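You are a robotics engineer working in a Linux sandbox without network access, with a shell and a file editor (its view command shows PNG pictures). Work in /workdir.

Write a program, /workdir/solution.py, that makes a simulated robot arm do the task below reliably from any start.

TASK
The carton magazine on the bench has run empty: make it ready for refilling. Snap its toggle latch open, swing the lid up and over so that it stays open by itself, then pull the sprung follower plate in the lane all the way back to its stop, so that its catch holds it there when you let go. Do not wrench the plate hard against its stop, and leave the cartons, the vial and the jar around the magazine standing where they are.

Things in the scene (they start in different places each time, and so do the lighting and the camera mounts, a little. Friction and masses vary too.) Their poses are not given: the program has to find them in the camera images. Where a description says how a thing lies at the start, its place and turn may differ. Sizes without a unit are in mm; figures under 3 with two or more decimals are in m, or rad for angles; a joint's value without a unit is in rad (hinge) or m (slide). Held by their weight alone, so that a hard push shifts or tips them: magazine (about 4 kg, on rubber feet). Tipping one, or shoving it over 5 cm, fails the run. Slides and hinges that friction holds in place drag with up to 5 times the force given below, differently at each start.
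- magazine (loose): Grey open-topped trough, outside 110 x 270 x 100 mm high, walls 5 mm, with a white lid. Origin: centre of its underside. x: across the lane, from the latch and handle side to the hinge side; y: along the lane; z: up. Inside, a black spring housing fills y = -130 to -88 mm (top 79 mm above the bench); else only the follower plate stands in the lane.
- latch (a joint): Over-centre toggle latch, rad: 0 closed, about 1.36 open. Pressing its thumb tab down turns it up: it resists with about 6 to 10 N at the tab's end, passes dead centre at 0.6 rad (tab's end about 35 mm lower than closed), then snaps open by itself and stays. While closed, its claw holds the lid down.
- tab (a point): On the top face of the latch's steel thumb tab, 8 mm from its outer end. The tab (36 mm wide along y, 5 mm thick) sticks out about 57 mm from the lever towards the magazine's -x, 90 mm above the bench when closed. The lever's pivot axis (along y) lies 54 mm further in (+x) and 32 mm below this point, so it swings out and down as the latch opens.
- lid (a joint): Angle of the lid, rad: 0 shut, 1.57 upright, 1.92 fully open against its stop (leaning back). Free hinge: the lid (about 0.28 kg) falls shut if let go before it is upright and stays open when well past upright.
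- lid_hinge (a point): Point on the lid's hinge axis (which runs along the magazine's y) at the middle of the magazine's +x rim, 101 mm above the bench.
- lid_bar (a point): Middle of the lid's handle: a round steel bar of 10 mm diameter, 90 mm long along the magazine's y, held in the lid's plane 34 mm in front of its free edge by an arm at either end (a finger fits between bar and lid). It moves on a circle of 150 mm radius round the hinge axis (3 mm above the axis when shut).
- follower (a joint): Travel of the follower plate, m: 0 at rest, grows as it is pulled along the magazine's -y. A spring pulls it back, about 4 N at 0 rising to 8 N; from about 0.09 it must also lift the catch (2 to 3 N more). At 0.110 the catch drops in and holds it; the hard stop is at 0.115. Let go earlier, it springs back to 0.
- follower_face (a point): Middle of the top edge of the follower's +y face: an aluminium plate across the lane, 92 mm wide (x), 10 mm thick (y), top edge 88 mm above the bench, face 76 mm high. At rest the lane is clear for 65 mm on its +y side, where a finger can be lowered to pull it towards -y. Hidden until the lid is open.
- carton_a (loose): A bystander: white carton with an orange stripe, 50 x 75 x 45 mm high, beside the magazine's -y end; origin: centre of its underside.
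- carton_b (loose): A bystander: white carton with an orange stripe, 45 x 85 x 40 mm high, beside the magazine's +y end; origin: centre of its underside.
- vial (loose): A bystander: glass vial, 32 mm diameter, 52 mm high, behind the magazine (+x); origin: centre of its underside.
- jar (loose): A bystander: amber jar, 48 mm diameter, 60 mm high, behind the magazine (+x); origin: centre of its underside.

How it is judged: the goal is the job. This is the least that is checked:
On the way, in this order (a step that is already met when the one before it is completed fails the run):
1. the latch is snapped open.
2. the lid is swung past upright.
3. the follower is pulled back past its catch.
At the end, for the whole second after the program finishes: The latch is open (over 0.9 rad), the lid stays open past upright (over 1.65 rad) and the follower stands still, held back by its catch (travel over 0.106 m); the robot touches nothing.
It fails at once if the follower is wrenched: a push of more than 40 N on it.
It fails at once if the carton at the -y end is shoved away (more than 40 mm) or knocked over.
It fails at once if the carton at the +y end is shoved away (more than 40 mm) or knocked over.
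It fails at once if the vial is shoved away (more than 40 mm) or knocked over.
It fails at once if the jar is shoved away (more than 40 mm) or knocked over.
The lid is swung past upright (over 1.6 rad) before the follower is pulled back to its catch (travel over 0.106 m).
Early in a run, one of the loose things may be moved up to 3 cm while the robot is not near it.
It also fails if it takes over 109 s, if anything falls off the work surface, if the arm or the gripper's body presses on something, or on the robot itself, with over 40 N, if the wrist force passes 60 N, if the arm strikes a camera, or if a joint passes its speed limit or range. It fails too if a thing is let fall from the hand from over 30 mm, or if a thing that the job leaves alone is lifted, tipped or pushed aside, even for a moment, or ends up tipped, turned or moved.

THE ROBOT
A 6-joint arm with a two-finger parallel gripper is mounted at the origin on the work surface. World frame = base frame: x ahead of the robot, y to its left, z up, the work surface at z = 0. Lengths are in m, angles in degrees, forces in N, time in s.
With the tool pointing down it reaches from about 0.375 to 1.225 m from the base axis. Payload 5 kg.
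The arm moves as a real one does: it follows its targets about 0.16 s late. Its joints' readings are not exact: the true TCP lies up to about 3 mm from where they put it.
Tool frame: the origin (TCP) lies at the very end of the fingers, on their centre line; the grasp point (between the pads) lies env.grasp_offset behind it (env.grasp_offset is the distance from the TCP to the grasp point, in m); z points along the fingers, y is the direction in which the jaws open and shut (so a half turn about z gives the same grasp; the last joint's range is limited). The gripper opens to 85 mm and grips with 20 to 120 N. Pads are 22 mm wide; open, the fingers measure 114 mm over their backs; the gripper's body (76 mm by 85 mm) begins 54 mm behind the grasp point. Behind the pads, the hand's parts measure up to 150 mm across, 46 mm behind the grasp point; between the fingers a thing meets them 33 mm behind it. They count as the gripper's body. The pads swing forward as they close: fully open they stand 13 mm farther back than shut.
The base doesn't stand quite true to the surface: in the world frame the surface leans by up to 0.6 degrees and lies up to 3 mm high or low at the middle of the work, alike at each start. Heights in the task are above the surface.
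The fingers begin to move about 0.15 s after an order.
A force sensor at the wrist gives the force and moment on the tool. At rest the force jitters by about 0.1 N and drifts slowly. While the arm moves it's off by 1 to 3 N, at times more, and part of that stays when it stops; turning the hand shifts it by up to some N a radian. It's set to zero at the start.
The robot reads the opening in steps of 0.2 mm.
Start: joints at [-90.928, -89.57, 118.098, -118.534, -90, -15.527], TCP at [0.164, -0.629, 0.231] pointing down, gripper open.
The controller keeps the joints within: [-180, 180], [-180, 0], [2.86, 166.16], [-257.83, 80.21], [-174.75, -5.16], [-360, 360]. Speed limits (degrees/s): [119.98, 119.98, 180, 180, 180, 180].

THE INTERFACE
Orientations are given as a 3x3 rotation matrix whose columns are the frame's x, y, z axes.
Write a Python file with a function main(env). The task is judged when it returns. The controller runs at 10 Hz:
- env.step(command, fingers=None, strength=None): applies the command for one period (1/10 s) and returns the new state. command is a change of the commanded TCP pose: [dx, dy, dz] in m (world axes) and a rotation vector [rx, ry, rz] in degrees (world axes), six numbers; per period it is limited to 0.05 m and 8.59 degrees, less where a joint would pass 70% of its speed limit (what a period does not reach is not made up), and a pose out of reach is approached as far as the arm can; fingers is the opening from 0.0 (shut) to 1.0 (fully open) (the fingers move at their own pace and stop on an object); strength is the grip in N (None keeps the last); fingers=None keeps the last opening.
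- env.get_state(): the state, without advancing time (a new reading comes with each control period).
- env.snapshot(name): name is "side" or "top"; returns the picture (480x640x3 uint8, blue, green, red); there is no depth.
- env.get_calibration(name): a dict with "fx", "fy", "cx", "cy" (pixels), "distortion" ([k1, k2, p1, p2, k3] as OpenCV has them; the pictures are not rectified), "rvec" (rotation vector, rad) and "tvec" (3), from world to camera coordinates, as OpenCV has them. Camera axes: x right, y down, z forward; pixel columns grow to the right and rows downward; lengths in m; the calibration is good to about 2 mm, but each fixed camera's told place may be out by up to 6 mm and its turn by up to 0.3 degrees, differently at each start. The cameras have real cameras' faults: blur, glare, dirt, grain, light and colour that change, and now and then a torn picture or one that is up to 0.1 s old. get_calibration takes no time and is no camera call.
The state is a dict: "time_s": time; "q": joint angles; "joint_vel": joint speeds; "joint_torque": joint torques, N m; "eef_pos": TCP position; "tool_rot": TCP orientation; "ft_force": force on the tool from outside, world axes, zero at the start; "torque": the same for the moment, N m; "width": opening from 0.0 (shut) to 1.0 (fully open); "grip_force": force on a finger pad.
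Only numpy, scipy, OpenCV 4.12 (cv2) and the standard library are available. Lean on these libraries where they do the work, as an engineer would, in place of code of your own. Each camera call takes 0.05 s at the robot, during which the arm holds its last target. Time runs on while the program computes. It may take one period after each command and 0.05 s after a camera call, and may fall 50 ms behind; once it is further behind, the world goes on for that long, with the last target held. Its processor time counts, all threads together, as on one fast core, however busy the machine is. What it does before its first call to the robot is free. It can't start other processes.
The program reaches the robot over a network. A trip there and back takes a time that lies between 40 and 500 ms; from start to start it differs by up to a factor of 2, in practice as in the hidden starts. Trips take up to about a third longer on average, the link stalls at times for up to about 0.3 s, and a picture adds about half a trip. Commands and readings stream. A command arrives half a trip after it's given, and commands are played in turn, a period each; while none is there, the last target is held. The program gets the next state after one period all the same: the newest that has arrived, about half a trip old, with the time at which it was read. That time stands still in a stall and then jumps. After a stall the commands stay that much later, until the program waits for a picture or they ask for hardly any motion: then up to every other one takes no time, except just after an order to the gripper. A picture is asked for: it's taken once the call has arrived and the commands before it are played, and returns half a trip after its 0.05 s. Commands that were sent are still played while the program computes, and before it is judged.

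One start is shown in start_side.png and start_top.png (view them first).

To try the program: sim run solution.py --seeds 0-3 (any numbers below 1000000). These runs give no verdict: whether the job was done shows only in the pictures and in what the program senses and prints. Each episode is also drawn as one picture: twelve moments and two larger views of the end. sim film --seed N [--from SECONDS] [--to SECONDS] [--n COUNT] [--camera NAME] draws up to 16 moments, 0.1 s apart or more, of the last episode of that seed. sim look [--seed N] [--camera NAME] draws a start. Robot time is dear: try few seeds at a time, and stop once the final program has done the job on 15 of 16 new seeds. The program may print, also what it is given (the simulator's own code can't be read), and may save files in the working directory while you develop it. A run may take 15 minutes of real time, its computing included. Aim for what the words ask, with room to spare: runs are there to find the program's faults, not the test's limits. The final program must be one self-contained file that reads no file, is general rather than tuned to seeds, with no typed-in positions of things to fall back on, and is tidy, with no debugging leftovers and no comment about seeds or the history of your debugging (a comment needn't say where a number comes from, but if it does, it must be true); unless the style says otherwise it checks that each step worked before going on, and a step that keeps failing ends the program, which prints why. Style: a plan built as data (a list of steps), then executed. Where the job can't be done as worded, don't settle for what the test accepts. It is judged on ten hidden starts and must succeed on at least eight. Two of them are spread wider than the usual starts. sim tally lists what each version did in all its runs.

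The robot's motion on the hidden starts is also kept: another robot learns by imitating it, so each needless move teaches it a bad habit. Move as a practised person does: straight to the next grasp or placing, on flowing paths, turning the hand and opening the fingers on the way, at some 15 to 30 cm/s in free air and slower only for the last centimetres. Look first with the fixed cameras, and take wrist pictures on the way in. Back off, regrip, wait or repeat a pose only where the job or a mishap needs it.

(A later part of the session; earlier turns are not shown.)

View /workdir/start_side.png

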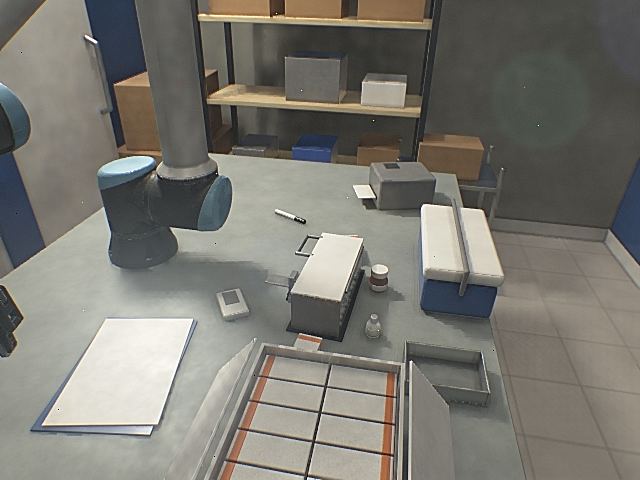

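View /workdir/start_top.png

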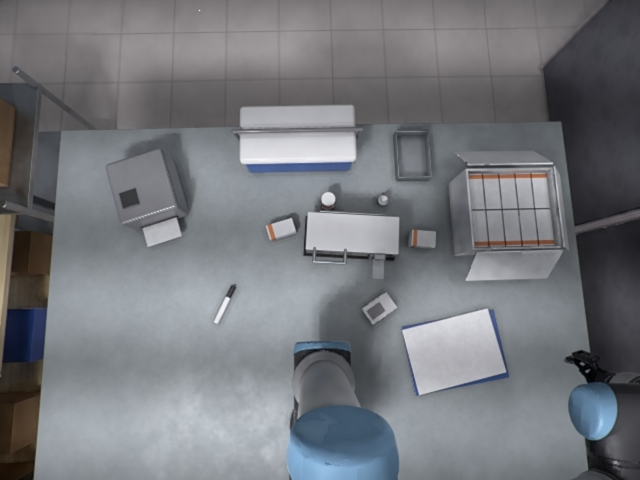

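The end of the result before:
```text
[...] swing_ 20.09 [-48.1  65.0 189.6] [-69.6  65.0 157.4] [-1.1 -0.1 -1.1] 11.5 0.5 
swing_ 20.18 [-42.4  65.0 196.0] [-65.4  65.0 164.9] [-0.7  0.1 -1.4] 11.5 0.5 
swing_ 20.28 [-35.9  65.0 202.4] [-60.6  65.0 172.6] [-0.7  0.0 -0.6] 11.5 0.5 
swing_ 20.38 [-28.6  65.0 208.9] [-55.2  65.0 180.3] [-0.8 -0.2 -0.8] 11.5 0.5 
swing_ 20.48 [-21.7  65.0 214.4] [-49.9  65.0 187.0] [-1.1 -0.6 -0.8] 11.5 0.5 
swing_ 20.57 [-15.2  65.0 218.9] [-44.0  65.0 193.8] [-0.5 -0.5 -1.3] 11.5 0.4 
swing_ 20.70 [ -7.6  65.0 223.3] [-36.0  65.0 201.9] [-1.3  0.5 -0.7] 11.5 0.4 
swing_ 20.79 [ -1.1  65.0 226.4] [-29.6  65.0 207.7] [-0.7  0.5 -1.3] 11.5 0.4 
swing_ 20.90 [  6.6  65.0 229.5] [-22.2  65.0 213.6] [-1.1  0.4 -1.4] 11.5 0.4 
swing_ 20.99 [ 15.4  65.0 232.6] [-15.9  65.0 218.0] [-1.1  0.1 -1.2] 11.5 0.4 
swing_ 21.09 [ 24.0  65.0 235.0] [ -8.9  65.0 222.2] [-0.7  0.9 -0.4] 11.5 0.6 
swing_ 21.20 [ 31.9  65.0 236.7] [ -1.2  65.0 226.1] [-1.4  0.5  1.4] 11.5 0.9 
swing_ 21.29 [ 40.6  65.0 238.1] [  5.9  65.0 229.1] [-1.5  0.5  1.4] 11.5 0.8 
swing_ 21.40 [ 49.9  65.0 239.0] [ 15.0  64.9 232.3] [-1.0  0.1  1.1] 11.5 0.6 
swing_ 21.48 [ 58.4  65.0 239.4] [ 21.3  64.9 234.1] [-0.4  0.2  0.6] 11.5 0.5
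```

```bash
cd /workdir; python3 - <<'E'
s=open('exp.py').read()
s=s.replace("def missbar(r,o):\n    r.magazine=r.magazine+[-.025","def missbar(r,o):\n    r.magazine=r.magazine+[-.05").replace("once('press_latch',miss);","")
open('exp.py','w').write(s)
E
sim run exp.py --seeds 40; awk 'length>100{print FILENAME": "FNR": "length}' solution.py; cat solution.py
```

```text
seed 40: ran (31.31 s, 0.14 s of it while the program computed)
  peaks (forces smoothed over 0.04 s; joint_speed as a share of its limit): {'wrist_N': 17.55, 'joint_speed': 0.46}
  printed:
    sight_magazine, try 1 of 8: the lid is 30 mm from where the last picture had it
    grasp_bar, try 1 of 3: the fingers closed to 0 mm, not on the bar
    let_go, try 1 of 3: the follower came back with the fingers
    The magazine is ready for refilling.
seed 40 drawn, picture: /workdir/pics/film_28_40.png
1 run
solution.py: 136: 101
"""Make the carton magazine ready for refilling: open its latch and lid, then cock its follower.

The magazine is found by the outline of its lid. The wrist's blue cap, seen in the same picture,
ties the camera to the arm. The job itself is the list PLAN at the end of this file.
Lengths are in m, angles in rad, forces in N. Points are in the magazine's frame unless stated.
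"""
from collections import namedtuple

import cv2
import numpy as np
from scipy.optimize import least_squares
from scipy.spatial.transform import Rotation

# The magazine.
LID_HALF = np.array([0.056, 0.136])
LID_TOP = 0.106
ROD_HALF = 0.104                  # the hinge rod blurs the lid's +x edge this far from its middle
LATCH_PIVOT = np.array([-0.067, -0.080, 0.058])
TAB_RISE = 0.032                  # top face of the closed tab above the pivot
HINGE = np.array([0.060, 0.065, 0.101])     # on the lid's axis, abreast of the bar's middle
BAR_RADIUS = 0.150                # of the circle that the bar moves on
BAR_DIAMETER = 0.010
LID_SHUT, LID_RELEASE = 0.02, 1.88          # angles of the bar about the hinge
FOLLOWER_FACE = 0.065             # y at rest
FOLLOWER_STOP = 0.115

# The robot.
PERIOD = 0.1
FULL_OPENING = 0.085
PAD_HALF = 0.011
GRIP = 20.0
CAP_HEIGHT, CAP_RADIUS = 0.324, 0.046       # outline of the wrist's cap, above the TCP
CAP_CENTRE = np.array([-0.0018, 0.0])       # world x, y of that outline from the tool's axis
WORK_CENTRE, WORK_SPAN = np.array([0.55, 0.0]), 0.33    # the part of the bench that is searched
TOOL_DOWN = Rotation.from_matrix([[0, -1, 0], [-1, 0, 0], [0, 0, -1]])   # jaws along world x
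JAWS_ACROSS, JAWS_ALONG = 0.0, np.pi / 2    # turn of the hand relative to the lane
TURN_LEVER = 0.2                  # path length that a radian of turn counts for
FAST, NEAR, ACCELERATION = 0.27, 0.08, 0.7
BUMP = 15.0                       # force that stops a move through free air
STIFFNESS = 12000.0               # N/m, of a finger against the magazine


class StepFailed(Exception):
    """A step did not have the effect it should have."""


def about_z(angle):
    return Rotation.from_rotvec([0.0, 0.0, angle])


def to_world(pose, points):
    """Carry points from the frame at pose (x, y, yaw) into the world."""
    return np.asarray(points) @ about_z(pose[2]).as_matrix().T + [pose[0], pose[1], 0.0]


# ---------------------------------------------------------------------------------- seeing

class View:
    """One picture together with the calibration of its camera."""

    def __init__(self, env, name):
        self.calibration = env.get_calibration(name)
        picture = cv2.GaussianBlur(env.snapshot(name).astype(np.float32), (0, 0), 0.6)
        self.grey = cv2.cvtColor(picture, cv2.COLOR_BGR2GRAY)
        self.blueness = picture[..., 0] - picture[..., 2]

    def sample(self, channel, points):
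        """The values of a picture channel at a 2-D grid of world points."""
        c = self.calibration
        matrix = np.array([[c["fx"], 0, c["cx"]], [0, c["fy"], c["cy"]], [0, 0, 1]])
        pixels, _ = cv2.projectPoints(points.reshape(-1, 3), np.asarray(c["rvec"]),
                                      np.asarray(c["tvec"]), matrix, np.asarray(c["distortion"]))
        pixels = pixels.reshape(*points.shape[:2], 2).astype(np.float32)
        return cv2.remap(channel, pixels, None, cv2.INTER_CUBIC, borderMode=cv2.BORDER_REPLICATE)

    def fit_outline(self, channel, points, normals, motions, reach):
        """Fit an outline, brighter inside than outside, to the edges within reach of it.

        Column j of motions tells how far parameter j moves each world point along its normal.
        Returns the parameters, and for each point whether it then lies on an edge.
        """
        offsets = np.arange(-reach, reach + 1e-6, 0.0005)
        profiles = self.sample(channel, points[:, None] + offsets[:, None] * normals[:, None])
        fall = cv2.GaussianBlur(-np.gradient(profiles, axis=1), (5, 3), 0)
        peak = fall.argmax(axis=1)
        found = (peak > 0) & (peak < len(offsets) - 1) & (fall.max(axis=1) > 0.5)
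        fit = least_squares(lambda p: (motions @ p - offsets[peak]) * found,
                            np.zeros(motions.shape[1]), jac=lambda p: motions * found[:, None],
                            loss="cauchy", f_scale=0.001).x
        return fit, found & (np.abs(motions @ fit - offsets[peak]) < 0.002)


def search_lid(view, centre, span, yaws):
    """The pose (x, y, yaw) within span of centre that best explains the edges as the lid's."""
    cell = 0.003
    size = 2 * int((span + LID_HALF[1] + 0.02) / cell) + 1
    middle = size // 2
    ticks = np.linspace(-middle * cell, middle * cell, size)
    x, y = np.meshgrid(centre[0] + ticks, centre[1] + ticks)
    plan = view.sample(view.grey, np.dstack([x, y, np.full_like(x, LID_TOP)]))
    allowed = np.hypot(*np.meshgrid(ticks, ticks)) <= span
    hx, hy = np.round(LID_HALF / cell).astype(int)
    beside_rod = round((ROD_HALF + LID_HALF[1]) / 2 / cell)
    candidates = []
    for yaw in yaws:
        turn = cv2.getRotationMatrix2D((middle, middle), np.degrees(yaw), 1.0)
        turned = cv2.warpAffine(plan, turn, (size, size), borderMode=cv2.BORDER_REPLICATE)
        gx, gy = cv2.Sobel(turned, -1, 1, 0), cv2.Sobel(turned, -1, 0, 1)
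        strength = cv2.magnitude(gx, gy) + 24.0
        ex, ey = cv2.blur(gx / strength, (1, 2 * hy - 3)), cv2.blur(gy / strength, (2 * hx - 3, 1))
        stub = -np.roll(cv2.blur(gx / strength, (1, 2 * (hy - beside_rod) + 1)), -hx, 1)
        hinge_side = (np.roll(stub, beside_rod, 0) + np.roll(stub, -beside_rod, 0)) / 2
        sides = [np.roll(ex, hx, 1), hinge_side, np.roll(ey, hy, 0), -np.roll(ey, -hy, 0)]
        _, score, _, at = cv2.minMaxLoc((sum(sides) + np.minimum.reduce(sides)) * allowed)
        shift = (cv2.invertAffineTransform(turn) @ [*at, 1] - middle) * cell
        candidates.append((score, *(centre[:2] + shift), yaw))
    return np.array(max(candidates)[1:])


def lid_outline():
    """Points and outward normals round the lid's top face, except along the hinge rod."""
    points, normals = [], []
    for axis in (0, 1):
        across, along = np.eye(3)[axis], np.eye(3)[1 - axis]
        half = LID_HALF[1 - axis] - 0.006
        for normal in (across, -across):
            for place in np.linspace(-half, half, int(half / 0.0025)):
                points.append(normal * LID_HALF[axis] + place * along + [0, 0, LID_TOP])
                normals.append(normal)
    points, normals = np.array(points), np.array(normals)
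    keep = (normals[:, 0] <= 0) | (np.abs(points[:, 1]) > ROD_HALF)
    return points[keep], normals[keep]


def fit_lid(view, pose):
    """Refine the magazine's pose; also returns the lesser share seen of the lid's sides and ends."""
    points, normals = lid_outline()
    motions = np.c_[normals[:, :2], np.cross(points, normals)[:, 2]]
    for reach in (0.010, 0.005, 0.003):
        (dx, dy, dyaw), seen = view.fit_outline(view.grey, to_world(pose, points),
                                                about_z(pose[2]).apply(normals), motions, reach)
        pose = np.r_[to_world(pose, [dx, dy, 0.0])[:2], pose[2] + dyaw]
    ends = normals[:, 1] != 0
    return pose, min(seen[ends].mean(), seen[~ends].mean())


def fit_cap(view, tcp):
    """How far (x, y) the wrist's cap appears from where it should, and the share of it seen."""
    angles = np.linspace(0, 2 * np.pi, 72, endpoint=False)
    normals = np.c_[np.cos(angles), np.sin(angles), np.zeros_like(angles)]
    motions = np.c_[normals[:, :2], np.ones_like(angles)]
    circle = np.r_[CAP_CENTRE, CAP_RADIUS]
    for reach in (0.018, 0.005):
        rim = tcp + [circle[0], circle[1], CAP_HEIGHT] + circle[2] * normals
        change, seen = view.fit_outline(view.blueness, rim, normals, motions, reach)
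        circle += change
    return circle[:2] - CAP_CENTRE, seen.mean()


# ---------------------------------------------------------------------------------- moving

# A waypoint: the hand goes there at speed, rounding the corner within blend of it. The opening
# is ordered on setting out for it. None keeps the turn or the opening as it is.
Way = namedtuple("Way", "point speed blend turn opening", defaults=(FAST, 0.0, None, None))


def time_path(knots, speeds, blends):
    """Targets, a period apart, along a polyline with rounded corners, and the leg each lies on."""
    legs = np.diff(knots, axis=0)
    lengths = np.maximum(np.linalg.norm(legs, axis=1), 1e-9)
    units = legs / lengths[:, None]
    u = np.linspace(0, 1, 30, endpoint=False)[:, None]
    curve, leg_of, start = [], [], knots[0]
    for i, corner in enumerate(knots[1:-1]):
        before, after = (min(blends[i], 0.49 * lengths[j]) * units[j] for j in (i, i + 1))
        curve += [start + u * (corner - before - start),
                  corner - (1 - u) ** 2 * before + u ** 2 * after]
        leg_of += [i] * (len(u) * 3 // 2) + [i + 1] * (len(u) // 2)
        start = corner + after
    curve = np.vstack(curve + [start + u * (knots[-1] - start), knots[-1]])
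    leg_of = np.array(leg_of + [len(legs) - 1] * (len(u) + 1))

    chords = np.diff(curve, axis=0)
    gaps = np.maximum(np.linalg.norm(chords, axis=1), 1e-9)
    bend = np.linalg.norm(np.diff(chords / gaps[:, None], axis=0), axis=1) / gaps[1:]
    speed = np.minimum(np.array(speeds)[leg_of], np.r_[0, np.sqrt(ACCELERATION / (bend + 1e-6)), 0])
    gain = 2 * ACCELERATION * np.r_[0, np.cumsum(gaps)]
    speeding_up = np.minimum.accumulate(speed ** 2 - gain) + gain
    slowing_down = np.minimum.accumulate((speed ** 2 + gain)[::-1])[::-1] - gain
    speed = np.sqrt(np.maximum(np.minimum(speeding_up, slowing_down), 1e-10))
    times = np.r_[0, np.cumsum(2 * gaps / (speed[1:] + speed[:-1]))]
    ticks = np.linspace(0, times[-1], int(np.ceil(times[-1] / PERIOD)) + 1)[1:]
    targets = np.column_stack([np.interp(ticks, times, column) for column in curve.T])
    return targets, leg_of[np.searchsorted(times, ticks)]


class Robot:
    """The arm, pointing down, moved and felt in the frame of the magazine as last seen."""

    def __init__(self, env):
        self.env = env
        self.state = env.get_state()
        self.target = np.array(self.state["eef_pos"])
        self.rotation = Rotation.from_matrix(self.state["tool_rot"])
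        self.yaw = (self.rotation * TOOL_DOWN.inv()).as_rotvec()[2]
        self.pictured = None          # the magazine's pose according to the last picture
        self.magazine = None          # and relative to the arm's readings
        self.force_zero = np.zeros(3)
        self.latch_open = False

    def local(self, point):
        return about_z(-self.magazine[2]).apply(point - np.r_[self.magazine[:2], 0.0])

    @property
    def tip(self):
        return self.local(self.state["eef_pos"])

    @property
    def aim(self):
        return self.local(self.target)

    @property
    def force(self):
        return about_z(-self.magazine[2]).apply(self.state["ft_force"] - self.force_zero)

    @property
    def opening(self):
        return self.state["width"] * FULL_OPENING

    def tare(self):
        self.force_zero = np.array(self.state["ft_force"])

    def command(self, target, yaw, opening=None):
        rotation = about_z(yaw) * TOOL_DOWN
        turn = (rotation * self.rotation.inv()).as_rotvec(degrees=True)
        fingers = None if opening is None else opening / FULL_OPENING
        self.state = self.env.step(np.r_[target - self.target, turn], fingers, GRIP)
        self.target, self.yaw, self.rotation = target, yaw, rotation

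    def hold(self, duration, until=lambda: False, opening=None):
        """Stand still for the duration, or until the condition is met."""
        for _ in range(round(duration / PERIOD)):
            self.command(self.target, self.yaw, opening)
            if until():
                break

    def move(self, ways, limit=BUMP, until=lambda: False):
        """Flow through the waypoints, or until the condition is met; fail on a force over limit.

        Returns the (tip, force) readings taken on the way.
        """
        knots = [np.r_[self.target, self.yaw * TURN_LEVER]]
        for way in ways:
            turn = knots[-1][3] if way.turn is None else (self.magazine[2] + way.turn) * TURN_LEVER
            knots.append(np.r_[to_world(self.magazine, way.point), turn])
        targets, legs = time_path(np.array(knots), [w.speed for w in ways], [w.blend for w in ways])
        trace, opening = [], None
        for target, leg in zip(targets, legs):
            order = None if ways[leg].opening == opening else ways[leg].opening
            opening = ways[leg].opening
            self.command(target[:3], target[3] / TURN_LEVER, order)
            tip, force = self.tip, self.force
            trace.append((tip, force))
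            if np.linalg.norm(force) > limit:
                self.move([Way(tip + force / STIFFNESS)], limit=np.inf)
                self.hold(0.6)
                raise StepFailed(f"unexpected force of {np.round(force)} N")
            if until():
                break
        return trace


# ---------------------------------------------------------------------------------- the steps

ABOVE_TAB = LATCH_PIVOT + [-0.057, 0.0, 0.077]
BAR_OPENING = 0.026               # puts the inner finger midway between bar and lid


def on_bar(angle):
    """The TCP when the pads hold the bar, which stands at this angle about the hinge."""
    return HINGE + BAR_RADIUS * np.array([-np.cos(angle), 0.0, np.sin(angle)]) - [0, 0, 0.020]


def in_lane(travel, height=0.068):
    """The TCP when the side of the shut fingers holds the follower at this travel."""
    return np.array([-0.004, FOLLOWER_FACE + PAD_HALF - travel, height])


def find_magazine(robot):
    """Search the bench in front of the robot for the lid."""
    view = View(robot.env, "top")
    pose = search_lid(view, WORK_CENTRE, WORK_SPAN, np.radians(np.arange(-60, 61, 3)))
    pose, seen = fit_lid(view, pose)
    if seen < 0.45:
        raise StepFailed("no lid in the picture")
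    robot.pictured = robot.magazine = pose


def go_to_latch(robot):
    """Bring the shut fingers over the tab, staying high until near it."""
    start, over = robot.aim, ABOVE_TAB + [0, 0, 0.04]
    high = np.r_[(start + 0.65 * (over - start))[:2], max(start[2], over[2])]
    robot.move([Way(high, blend=0.15, turn=JAWS_ALONG, opening=0.0), Way(over, blend=0.05),
                Way(ABOVE_TAB)])


def sight_magazine(robot):
    """Measure the magazine, which may have been moved, relative to the hand."""
    robot.hold(1.5, until=lambda: np.linalg.norm((robot.tip - robot.aim)[:2]) < 0.003)
    view = View(robot.env, "top")
    yaws = robot.pictured[2] + np.radians(np.arange(-15, 16, 3))
    pose, lid_seen = fit_lid(view, search_lid(view, robot.pictured, 0.05, yaws))
    offset, cap_seen = fit_cap(view, robot.target)
    if lid_seen < 0.35 or cap_seen < 0.45:
        raise StepFailed(f"only {lid_seen:.0%} of the lid and {cap_seen:.0%} of the wrist seen")
    shift = np.linalg.norm((pose - robot.pictured)[:2])
    robot.pictured = pose
    if shift > 0.003:
        raise StepFailed(f"the lid is {shift * 1000:.0f} mm from where the last picture had it")
    robot.magazine = pose - np.r_[offset, 0.0]


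def press_latch(robot):
    """Press the tab along its arc through dead centre, then give way to the snapping lever.

    The jaws stand along the lane, which keeps their linkage out of the claw's way.
    """
    if robot.latch_open:
        return
    # The pads' inner edge, (outward, up) from the pivot. It drifts outward on the tab, so that
    # friction helps the lever round.
    arc = [(0.046, 0.041), (0.055, 0.027), (0.0605, 0.012), (0.063, -0.002), (0.066, -0.014),
           (0.079, -0.016)]
    points = [LATCH_PIVOT + [-out - PAD_HALF, 0.0, up] for out, up in arc]
    robot.tare()
    trace = robot.move([Way(points[0] + [0, 0, 0.015], 0.15, 0.01, JAWS_ALONG),
                        Way(points[0], 0.15, 0.008),
                        *(Way(point, 0.05, 0.008) for point in points[1:])], limit=35.0)
    resisted = [tip[2] - LATCH_PIVOT[2] for tip, force in trace if np.linalg.norm(force) > 3.0]
    if min(resisted, default=np.inf) > 0.6 * TAB_RISE:
        raise StepFailed("the tab was not felt on its way down")
    robot.latch_open = True


def close_on_bar(robot):
    robot.hold(1.5, until=lambda: robot.state["grip_force"] > 0.75 * GRIP, opening=0.0)
    if abs(robot.opening - BAR_DIAMETER) > 0.005:
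        raise StepFailed(f"the fingers closed to {robot.opening * 1000:.0f} mm, not on the bar")


def grasp_bar(robot):
    """Go up and over to the lid's bar, turning the hand on the way, and close on it."""
    bar = on_bar(LID_SHUT)
    clear = [robot.aim[0] + 0.005, robot.aim[1] + 0.025, 0.14]
    robot.move([Way(clear, blend=0.06, turn=JAWS_ALONG / 2),
                Way([bar[0], bar[1], 0.145], blend=0.03, turn=JAWS_ACROSS, opening=BAR_OPENING),
                Way(bar + [0, 0, 0.02], blend=0.005), Way(bar, NEAR)])
    robot.tare()
    close_on_bar(robot)
    # An off-centre grasp pushes the hand sideways, which tells where the bar really is.
    robot.hold(PERIOD)
    x, y, _ = to_world(robot.magazine, [robot.force[0] / STIFFNESS, 0.0, 0.0])
    robot.magazine = np.array([x, y, robot.magazine[2]])


def swing_lid(robot):
    """Carry the bar round the hinge to just short of the stop, and check that it is there.

    Once the lid is steep enough to lean on a pad, the grip is slackened and the hand climbs a
    little faster than the bar, so that the bar turns between the pads without binding.
    """
    ways = [Way(on_bar(angle) + [0, 0, np.interp(angle, [0.4, 1.05], [0.0, 0.0085])],
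                speed=np.interp(angle, [0.08, 0.5], [0.05, 0.2]), blend=0.01,
                opening=BAR_DIAMETER + 0.0015 if angle > 0.55 else None)
            for angle in np.linspace(LID_SHUT, LID_RELEASE, 24)[1:]]
    ways[-1] = ways[-1]._replace(opening=0.0)

    def held_down():
        return robot.force[2] < -15.0 and robot.tip[2] < on_bar(0.2)[2]

    robot.move(ways, limit=45.0, until=held_down)
    if held_down():
        robot.latch_open = False
        raise StepFailed("the claw still holds the lid")
    close_on_bar(robot)


def release_bar(robot):
    robot.hold(1.5, until=lambda: robot.state["grip_force"] < 0.25 * GRIP, opening=BAR_OPENING)
    if robot.state["grip_force"] >= 0.25 * GRIP:
        raise StepFailed("the fingers did not open")


def enter_lane(robot):
    """Lift off the bar and lower the shut fingers into the lane in front of the follower."""
    robot.tare()
    clear = robot.aim + [0, 0, 0.035]
    robot.move([Way(clear, blend=0.02), Way(in_lane(-0.02, clear[2]), blend=0.06),
                Way(in_lane(-0.02, 0.11), blend=0.01, opening=0.0),
                Way(in_lane(-0.02), 0.12, 0.012), Way(in_lane(-0.006), NEAR)])


def pull_follower(robot):
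    """Draw the follower back, the last millimetres at a creep, until its stop is felt."""
    robot.move([Way(in_lane(FOLLOWER_STOP - 0.004), 0.1)], limit=25.0)
    pulls = []

    def at_stop():
        if robot.tip[1] - robot.aim[1] < 0.004:
            pulls.append(robot.force[1])
        return robot.force[1] > min(min(pulls, default=np.inf) + 2.5, 15.0)

    robot.move([Way(in_lane(FOLLOWER_STOP + 0.01), 0.003)], limit=np.inf, until=at_stop)
    if not at_stop():
        raise StepFailed("the follower's stop was not felt")


def let_go(robot):
    """Ease off the follower, and check that it stays behind."""
    def free():
        return robot.force[1] < 3.5

    robot.move([Way(in_lane(0.085), 0.04)], limit=np.inf, until=free)
    if not free():
        raise StepFailed("the follower came back with the fingers")


def withdraw(robot):
    robot.move([Way(in_lane(0.08, 0.15))])


def lower_lid(robot):
    """If the bar is still between the fingers, take the lid back down."""
    reach = robot.tip - on_bar(0.0) - [BAR_RADIUS, 0.0, 0.0]
    if robot.opening > BAR_DIAMETER / 2:
        angles = np.linspace(np.arctan2(reach[2], -reach[0]), LID_SHUT, 12)[1:]
        robot.move([Way(on_bar(angle), NEAR, 0.01) for angle in angles], limit=50.0)


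def rise_clear(robot):
    """Open the fingers and go straight up, out of the magazine's way."""
    robot.hold(0.6, opening=BAR_OPENING)
    robot.move([Way(np.r_[robot.aim[:2], max(robot.aim[2] + 0.04, 0.16)], 0.15)], limit=50.0)
    robot.hold(0.5)
    robot.tare()


# ---------------------------------------------------------------------------------- the plan

# A step is tried up to `tries` times; the steps in `recovery` come between two tries.
Step = namedtuple("Step", "action tries recovery", defaults=(1, ()))

SIGHT = Step(sight_magazine, 8)
LOOK_AGAIN = (Step(rise_clear), Step(go_to_latch), SIGHT)

PLAN = [
    Step(find_magazine, 6),
    Step(go_to_latch),
    SIGHT,
    Step(press_latch, 3, LOOK_AGAIN),
    Step(grasp_bar, 3, LOOK_AGAIN),
    Step(swing_lid, 2, (Step(lower_lid), *LOOK_AGAIN, Step(press_latch), Step(grasp_bar))),
    Step(release_bar, 2),
    Step(enter_lane),
    Step(pull_follower),
    Step(let_go, 3, (Step(pull_follower),)),
    Step(withdraw),
]


def attempt(robot, step):
    """Carry out one step, with its recovery and further tries; returns whether it worked."""
    for tried in range(step.tries):
        if tried and not execute(robot, step.recovery):
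            break
        try:
            step.action(robot)
            return True
        except StepFailed as failure:
            print(f"{step.action.__name__}, try {tried + 1} of {step.tries}: {failure}")
    return False


def execute(robot, steps):
    """Carry out the steps in turn, stopping at the first one that keeps failing."""
    return all(attempt(robot, step) for step in steps)


def main(env):
    robot = Robot(env)
    if execute(robot, PLAN):
        print("The magazine is ready for refilling.")
    else:
        print("Giving up, for the reason above.")
```

```bash
cd /workdir; sed -i "s/\"\"\"Refine the magazine's pose; also returns the lesser share seen of the lid's sides and ends.\"\"\"/\"\"\"The magazine's refined pose, and the lesser share seen of the lid's sides and ends.\"\"\"/" solution.py
cat > m.py <<'E'
import cv2,glob,sys,os
L=[]
for s in range(int(sys.argv[1]),int(sys.argv[1])+8):
    f=max(glob.glob('pics/film_*_%d.png'%s),key=os.path.getmtime);a=cv2.imread(f)
    a=cv2.resize(a[795:1020,810:1060],None,fx=1.8,fy=1.8,interpolation=2);cv2.putText(a,str(s),(5,20),0,.7,(0,255,255),2);L.append(a)
cv2.imwrite('z.png',cv2.vconcat([cv2.hconcat(L[:4]),cv2.hconcat(L[4:])]))
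E
sim run solution.py --seeds 100-107 | grep -v -e drawn -e printed; python3 m.py 100
```

View /workdir/z.png

```text
seed 100: ran (20.62 s, 0.35 s of it while the program computed)
  peaks (forces smoothed over 0.04 s; joint_speed as a share of its limit): {'wrist_N': 20.25, 'joint_speed': 0.45}
    The magazine is ready for refilling.
seed 101: ran (22.74 s, 0.32 s of it while the program computed)
  peaks (forces smoothed over 0.04 s; joint_speed as a share of its limit): {'wrist_N': 29.92, 'joint_speed': 0.44}
    The magazine is ready for refilling.
seed 102: ran (22.68 s, 0.22 s of it while the program computed)
  peaks (forces smoothed over 0.04 s; joint_speed as a share of its limit): {'wrist_N': 21.36, 'joint_speed': 0.43}
    The magazine is ready for refilling.
seed 103: ran (22.66 s, 0.3 s of it while the program computed)
  peaks (forces smoothed over 0.04 s; joint_speed as a share of its limit): {'wrist_N': 22.62, 'joint_speed': 0.44}
    The magazine is ready for refilling.
seed 104: ran (21.81 s, 0.07 s of it while the program computed)
  peaks (forces smoothed over 0.04 s; joint_speed as a share of its limit): {'wrist_N': 23.71, 'joint_speed': 0.44}
    The magazine is ready for refilling.
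seed 105: ran (23.24 s, 0.84 s of it while the program computed)
  peaks (forces smoothed over 0.04 s; joint_speed as a share of its limit): {'wrist_N': 21.27, 'joint_speed': 0.44}
    The magazine is ready for refilling.
seed 106: ran (22.97 s, 1.06 s of it while the program computed)
  peaks (forces smoothed over 0.04 s; joint_speed as a share of its limit): {'wrist_N': 27.44, 'joint_speed': 0.42}
    The magazine is ready for refilling.
seed 107: ran (21.5 s, 0.62 s of it while the program computed)
  peaks (forces smoothed over 0.04 s; joint_speed as a share of its limit): {'wrist_N': 23.23, 'joint_speed': 0.44}
    The magazine is ready for refilling.
8 run
```

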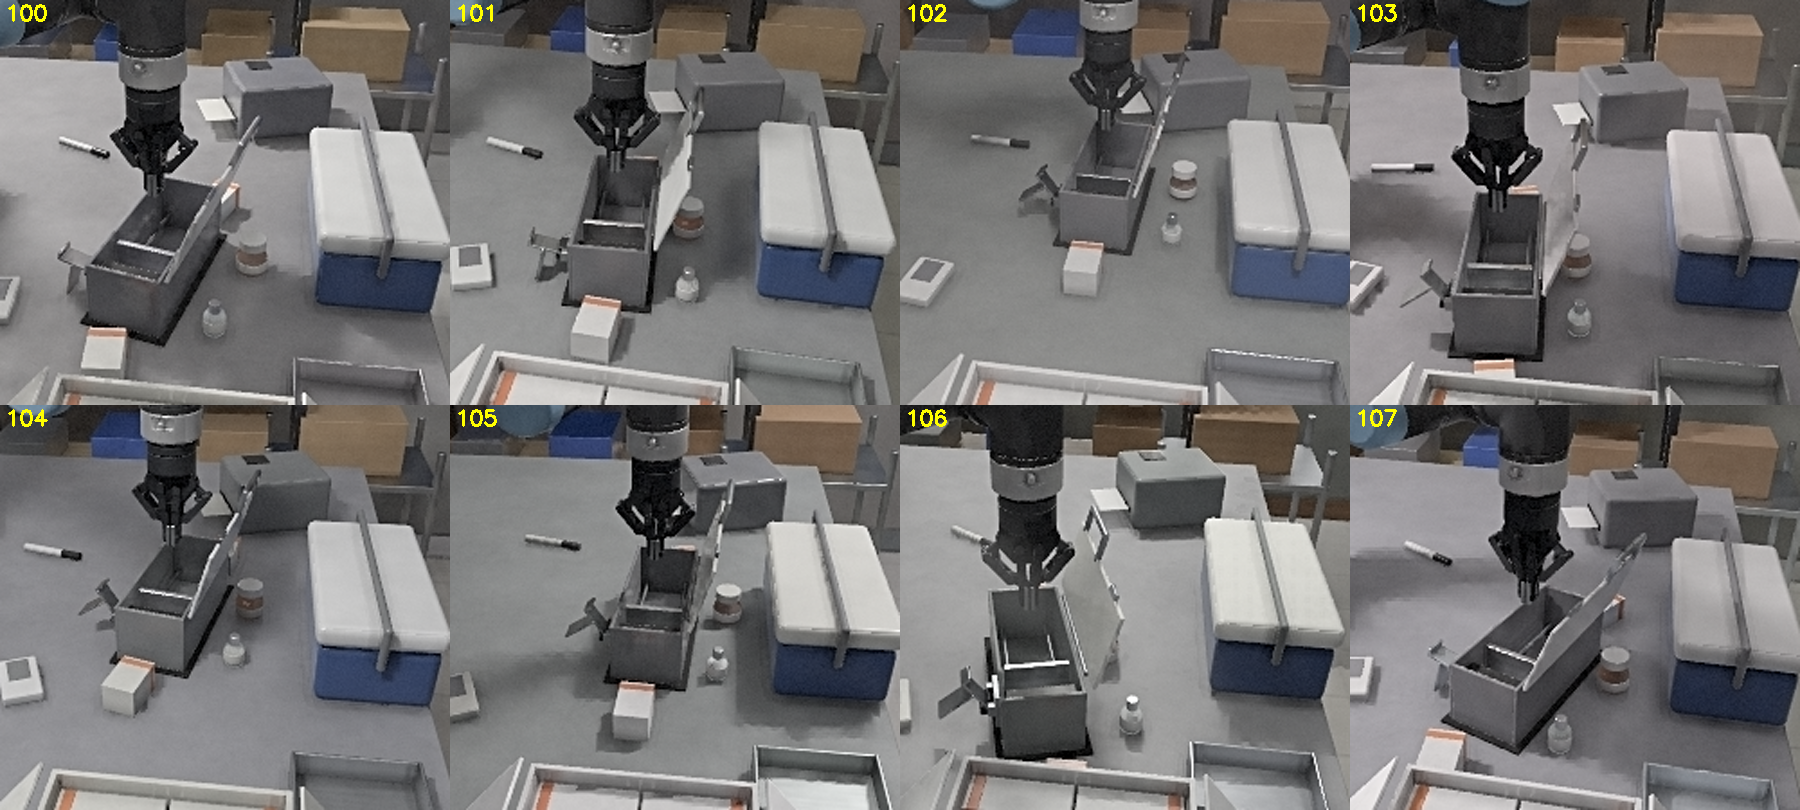

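```bash
cd /workdir; cat > lv.py <<'E'
import pickle,glob,sys
from solution import *
class E:
    def __init__(s,im,c):s.im=im;s.c=c
    def snapshot(s,n):return s.im
    def get_calibration(s,n):return s.c
o=[]
for fn in sorted(glob.glob('data/r_*'))[-int(sys.argv[1]):]:
    d=pickle.load(open(fn,'rb'));t,n,im,c,tg,s=d['ims'][-1]
    if n!='side':continue
    v=View(E(im,c),n);p=d['log'][-1][3]
    X,Z=np.meshgrid(np.arange(-.1,.04,.0004),np.arange(.08,-.08,-.0004))
    a=v.sample(im,to_world(p,np.dstack([X,0*X-.018,Z])+LATCH_PIVOT))
    for ang,col in((.6,(0,0,255)),(.9,(0,255,255)),(1.36,(0,255,0))):
        q=[np.array([[np.cos(ang),-np.sin(ang)],[np.sin(ang),np.cos(ang)]])@[x,.032] for x in(-.01,-.062)]
        cv2.line(a,*[(int((k[0]+.1)*2500),int((.08-k[1])*2500)) for k in q],col,1)
    cv2.putText(a,fn[-11:-4],(5,20),0,.6,(0,255,255),2);o.append(a)
o+=[o[0]*0]*(-len(o)%4)
cv2.imwrite('z.png',cv2.vconcat([cv2.hconcat(o[i:i+4]) for i in range(0,len(o),4)]))
E
python3 lv.py 12; sim film --seed 103 --from 5.2 --to 7.6 --n 12
```

View /workdir/z.png

```text
picture: /workdir/pics/part_1_103.png
```

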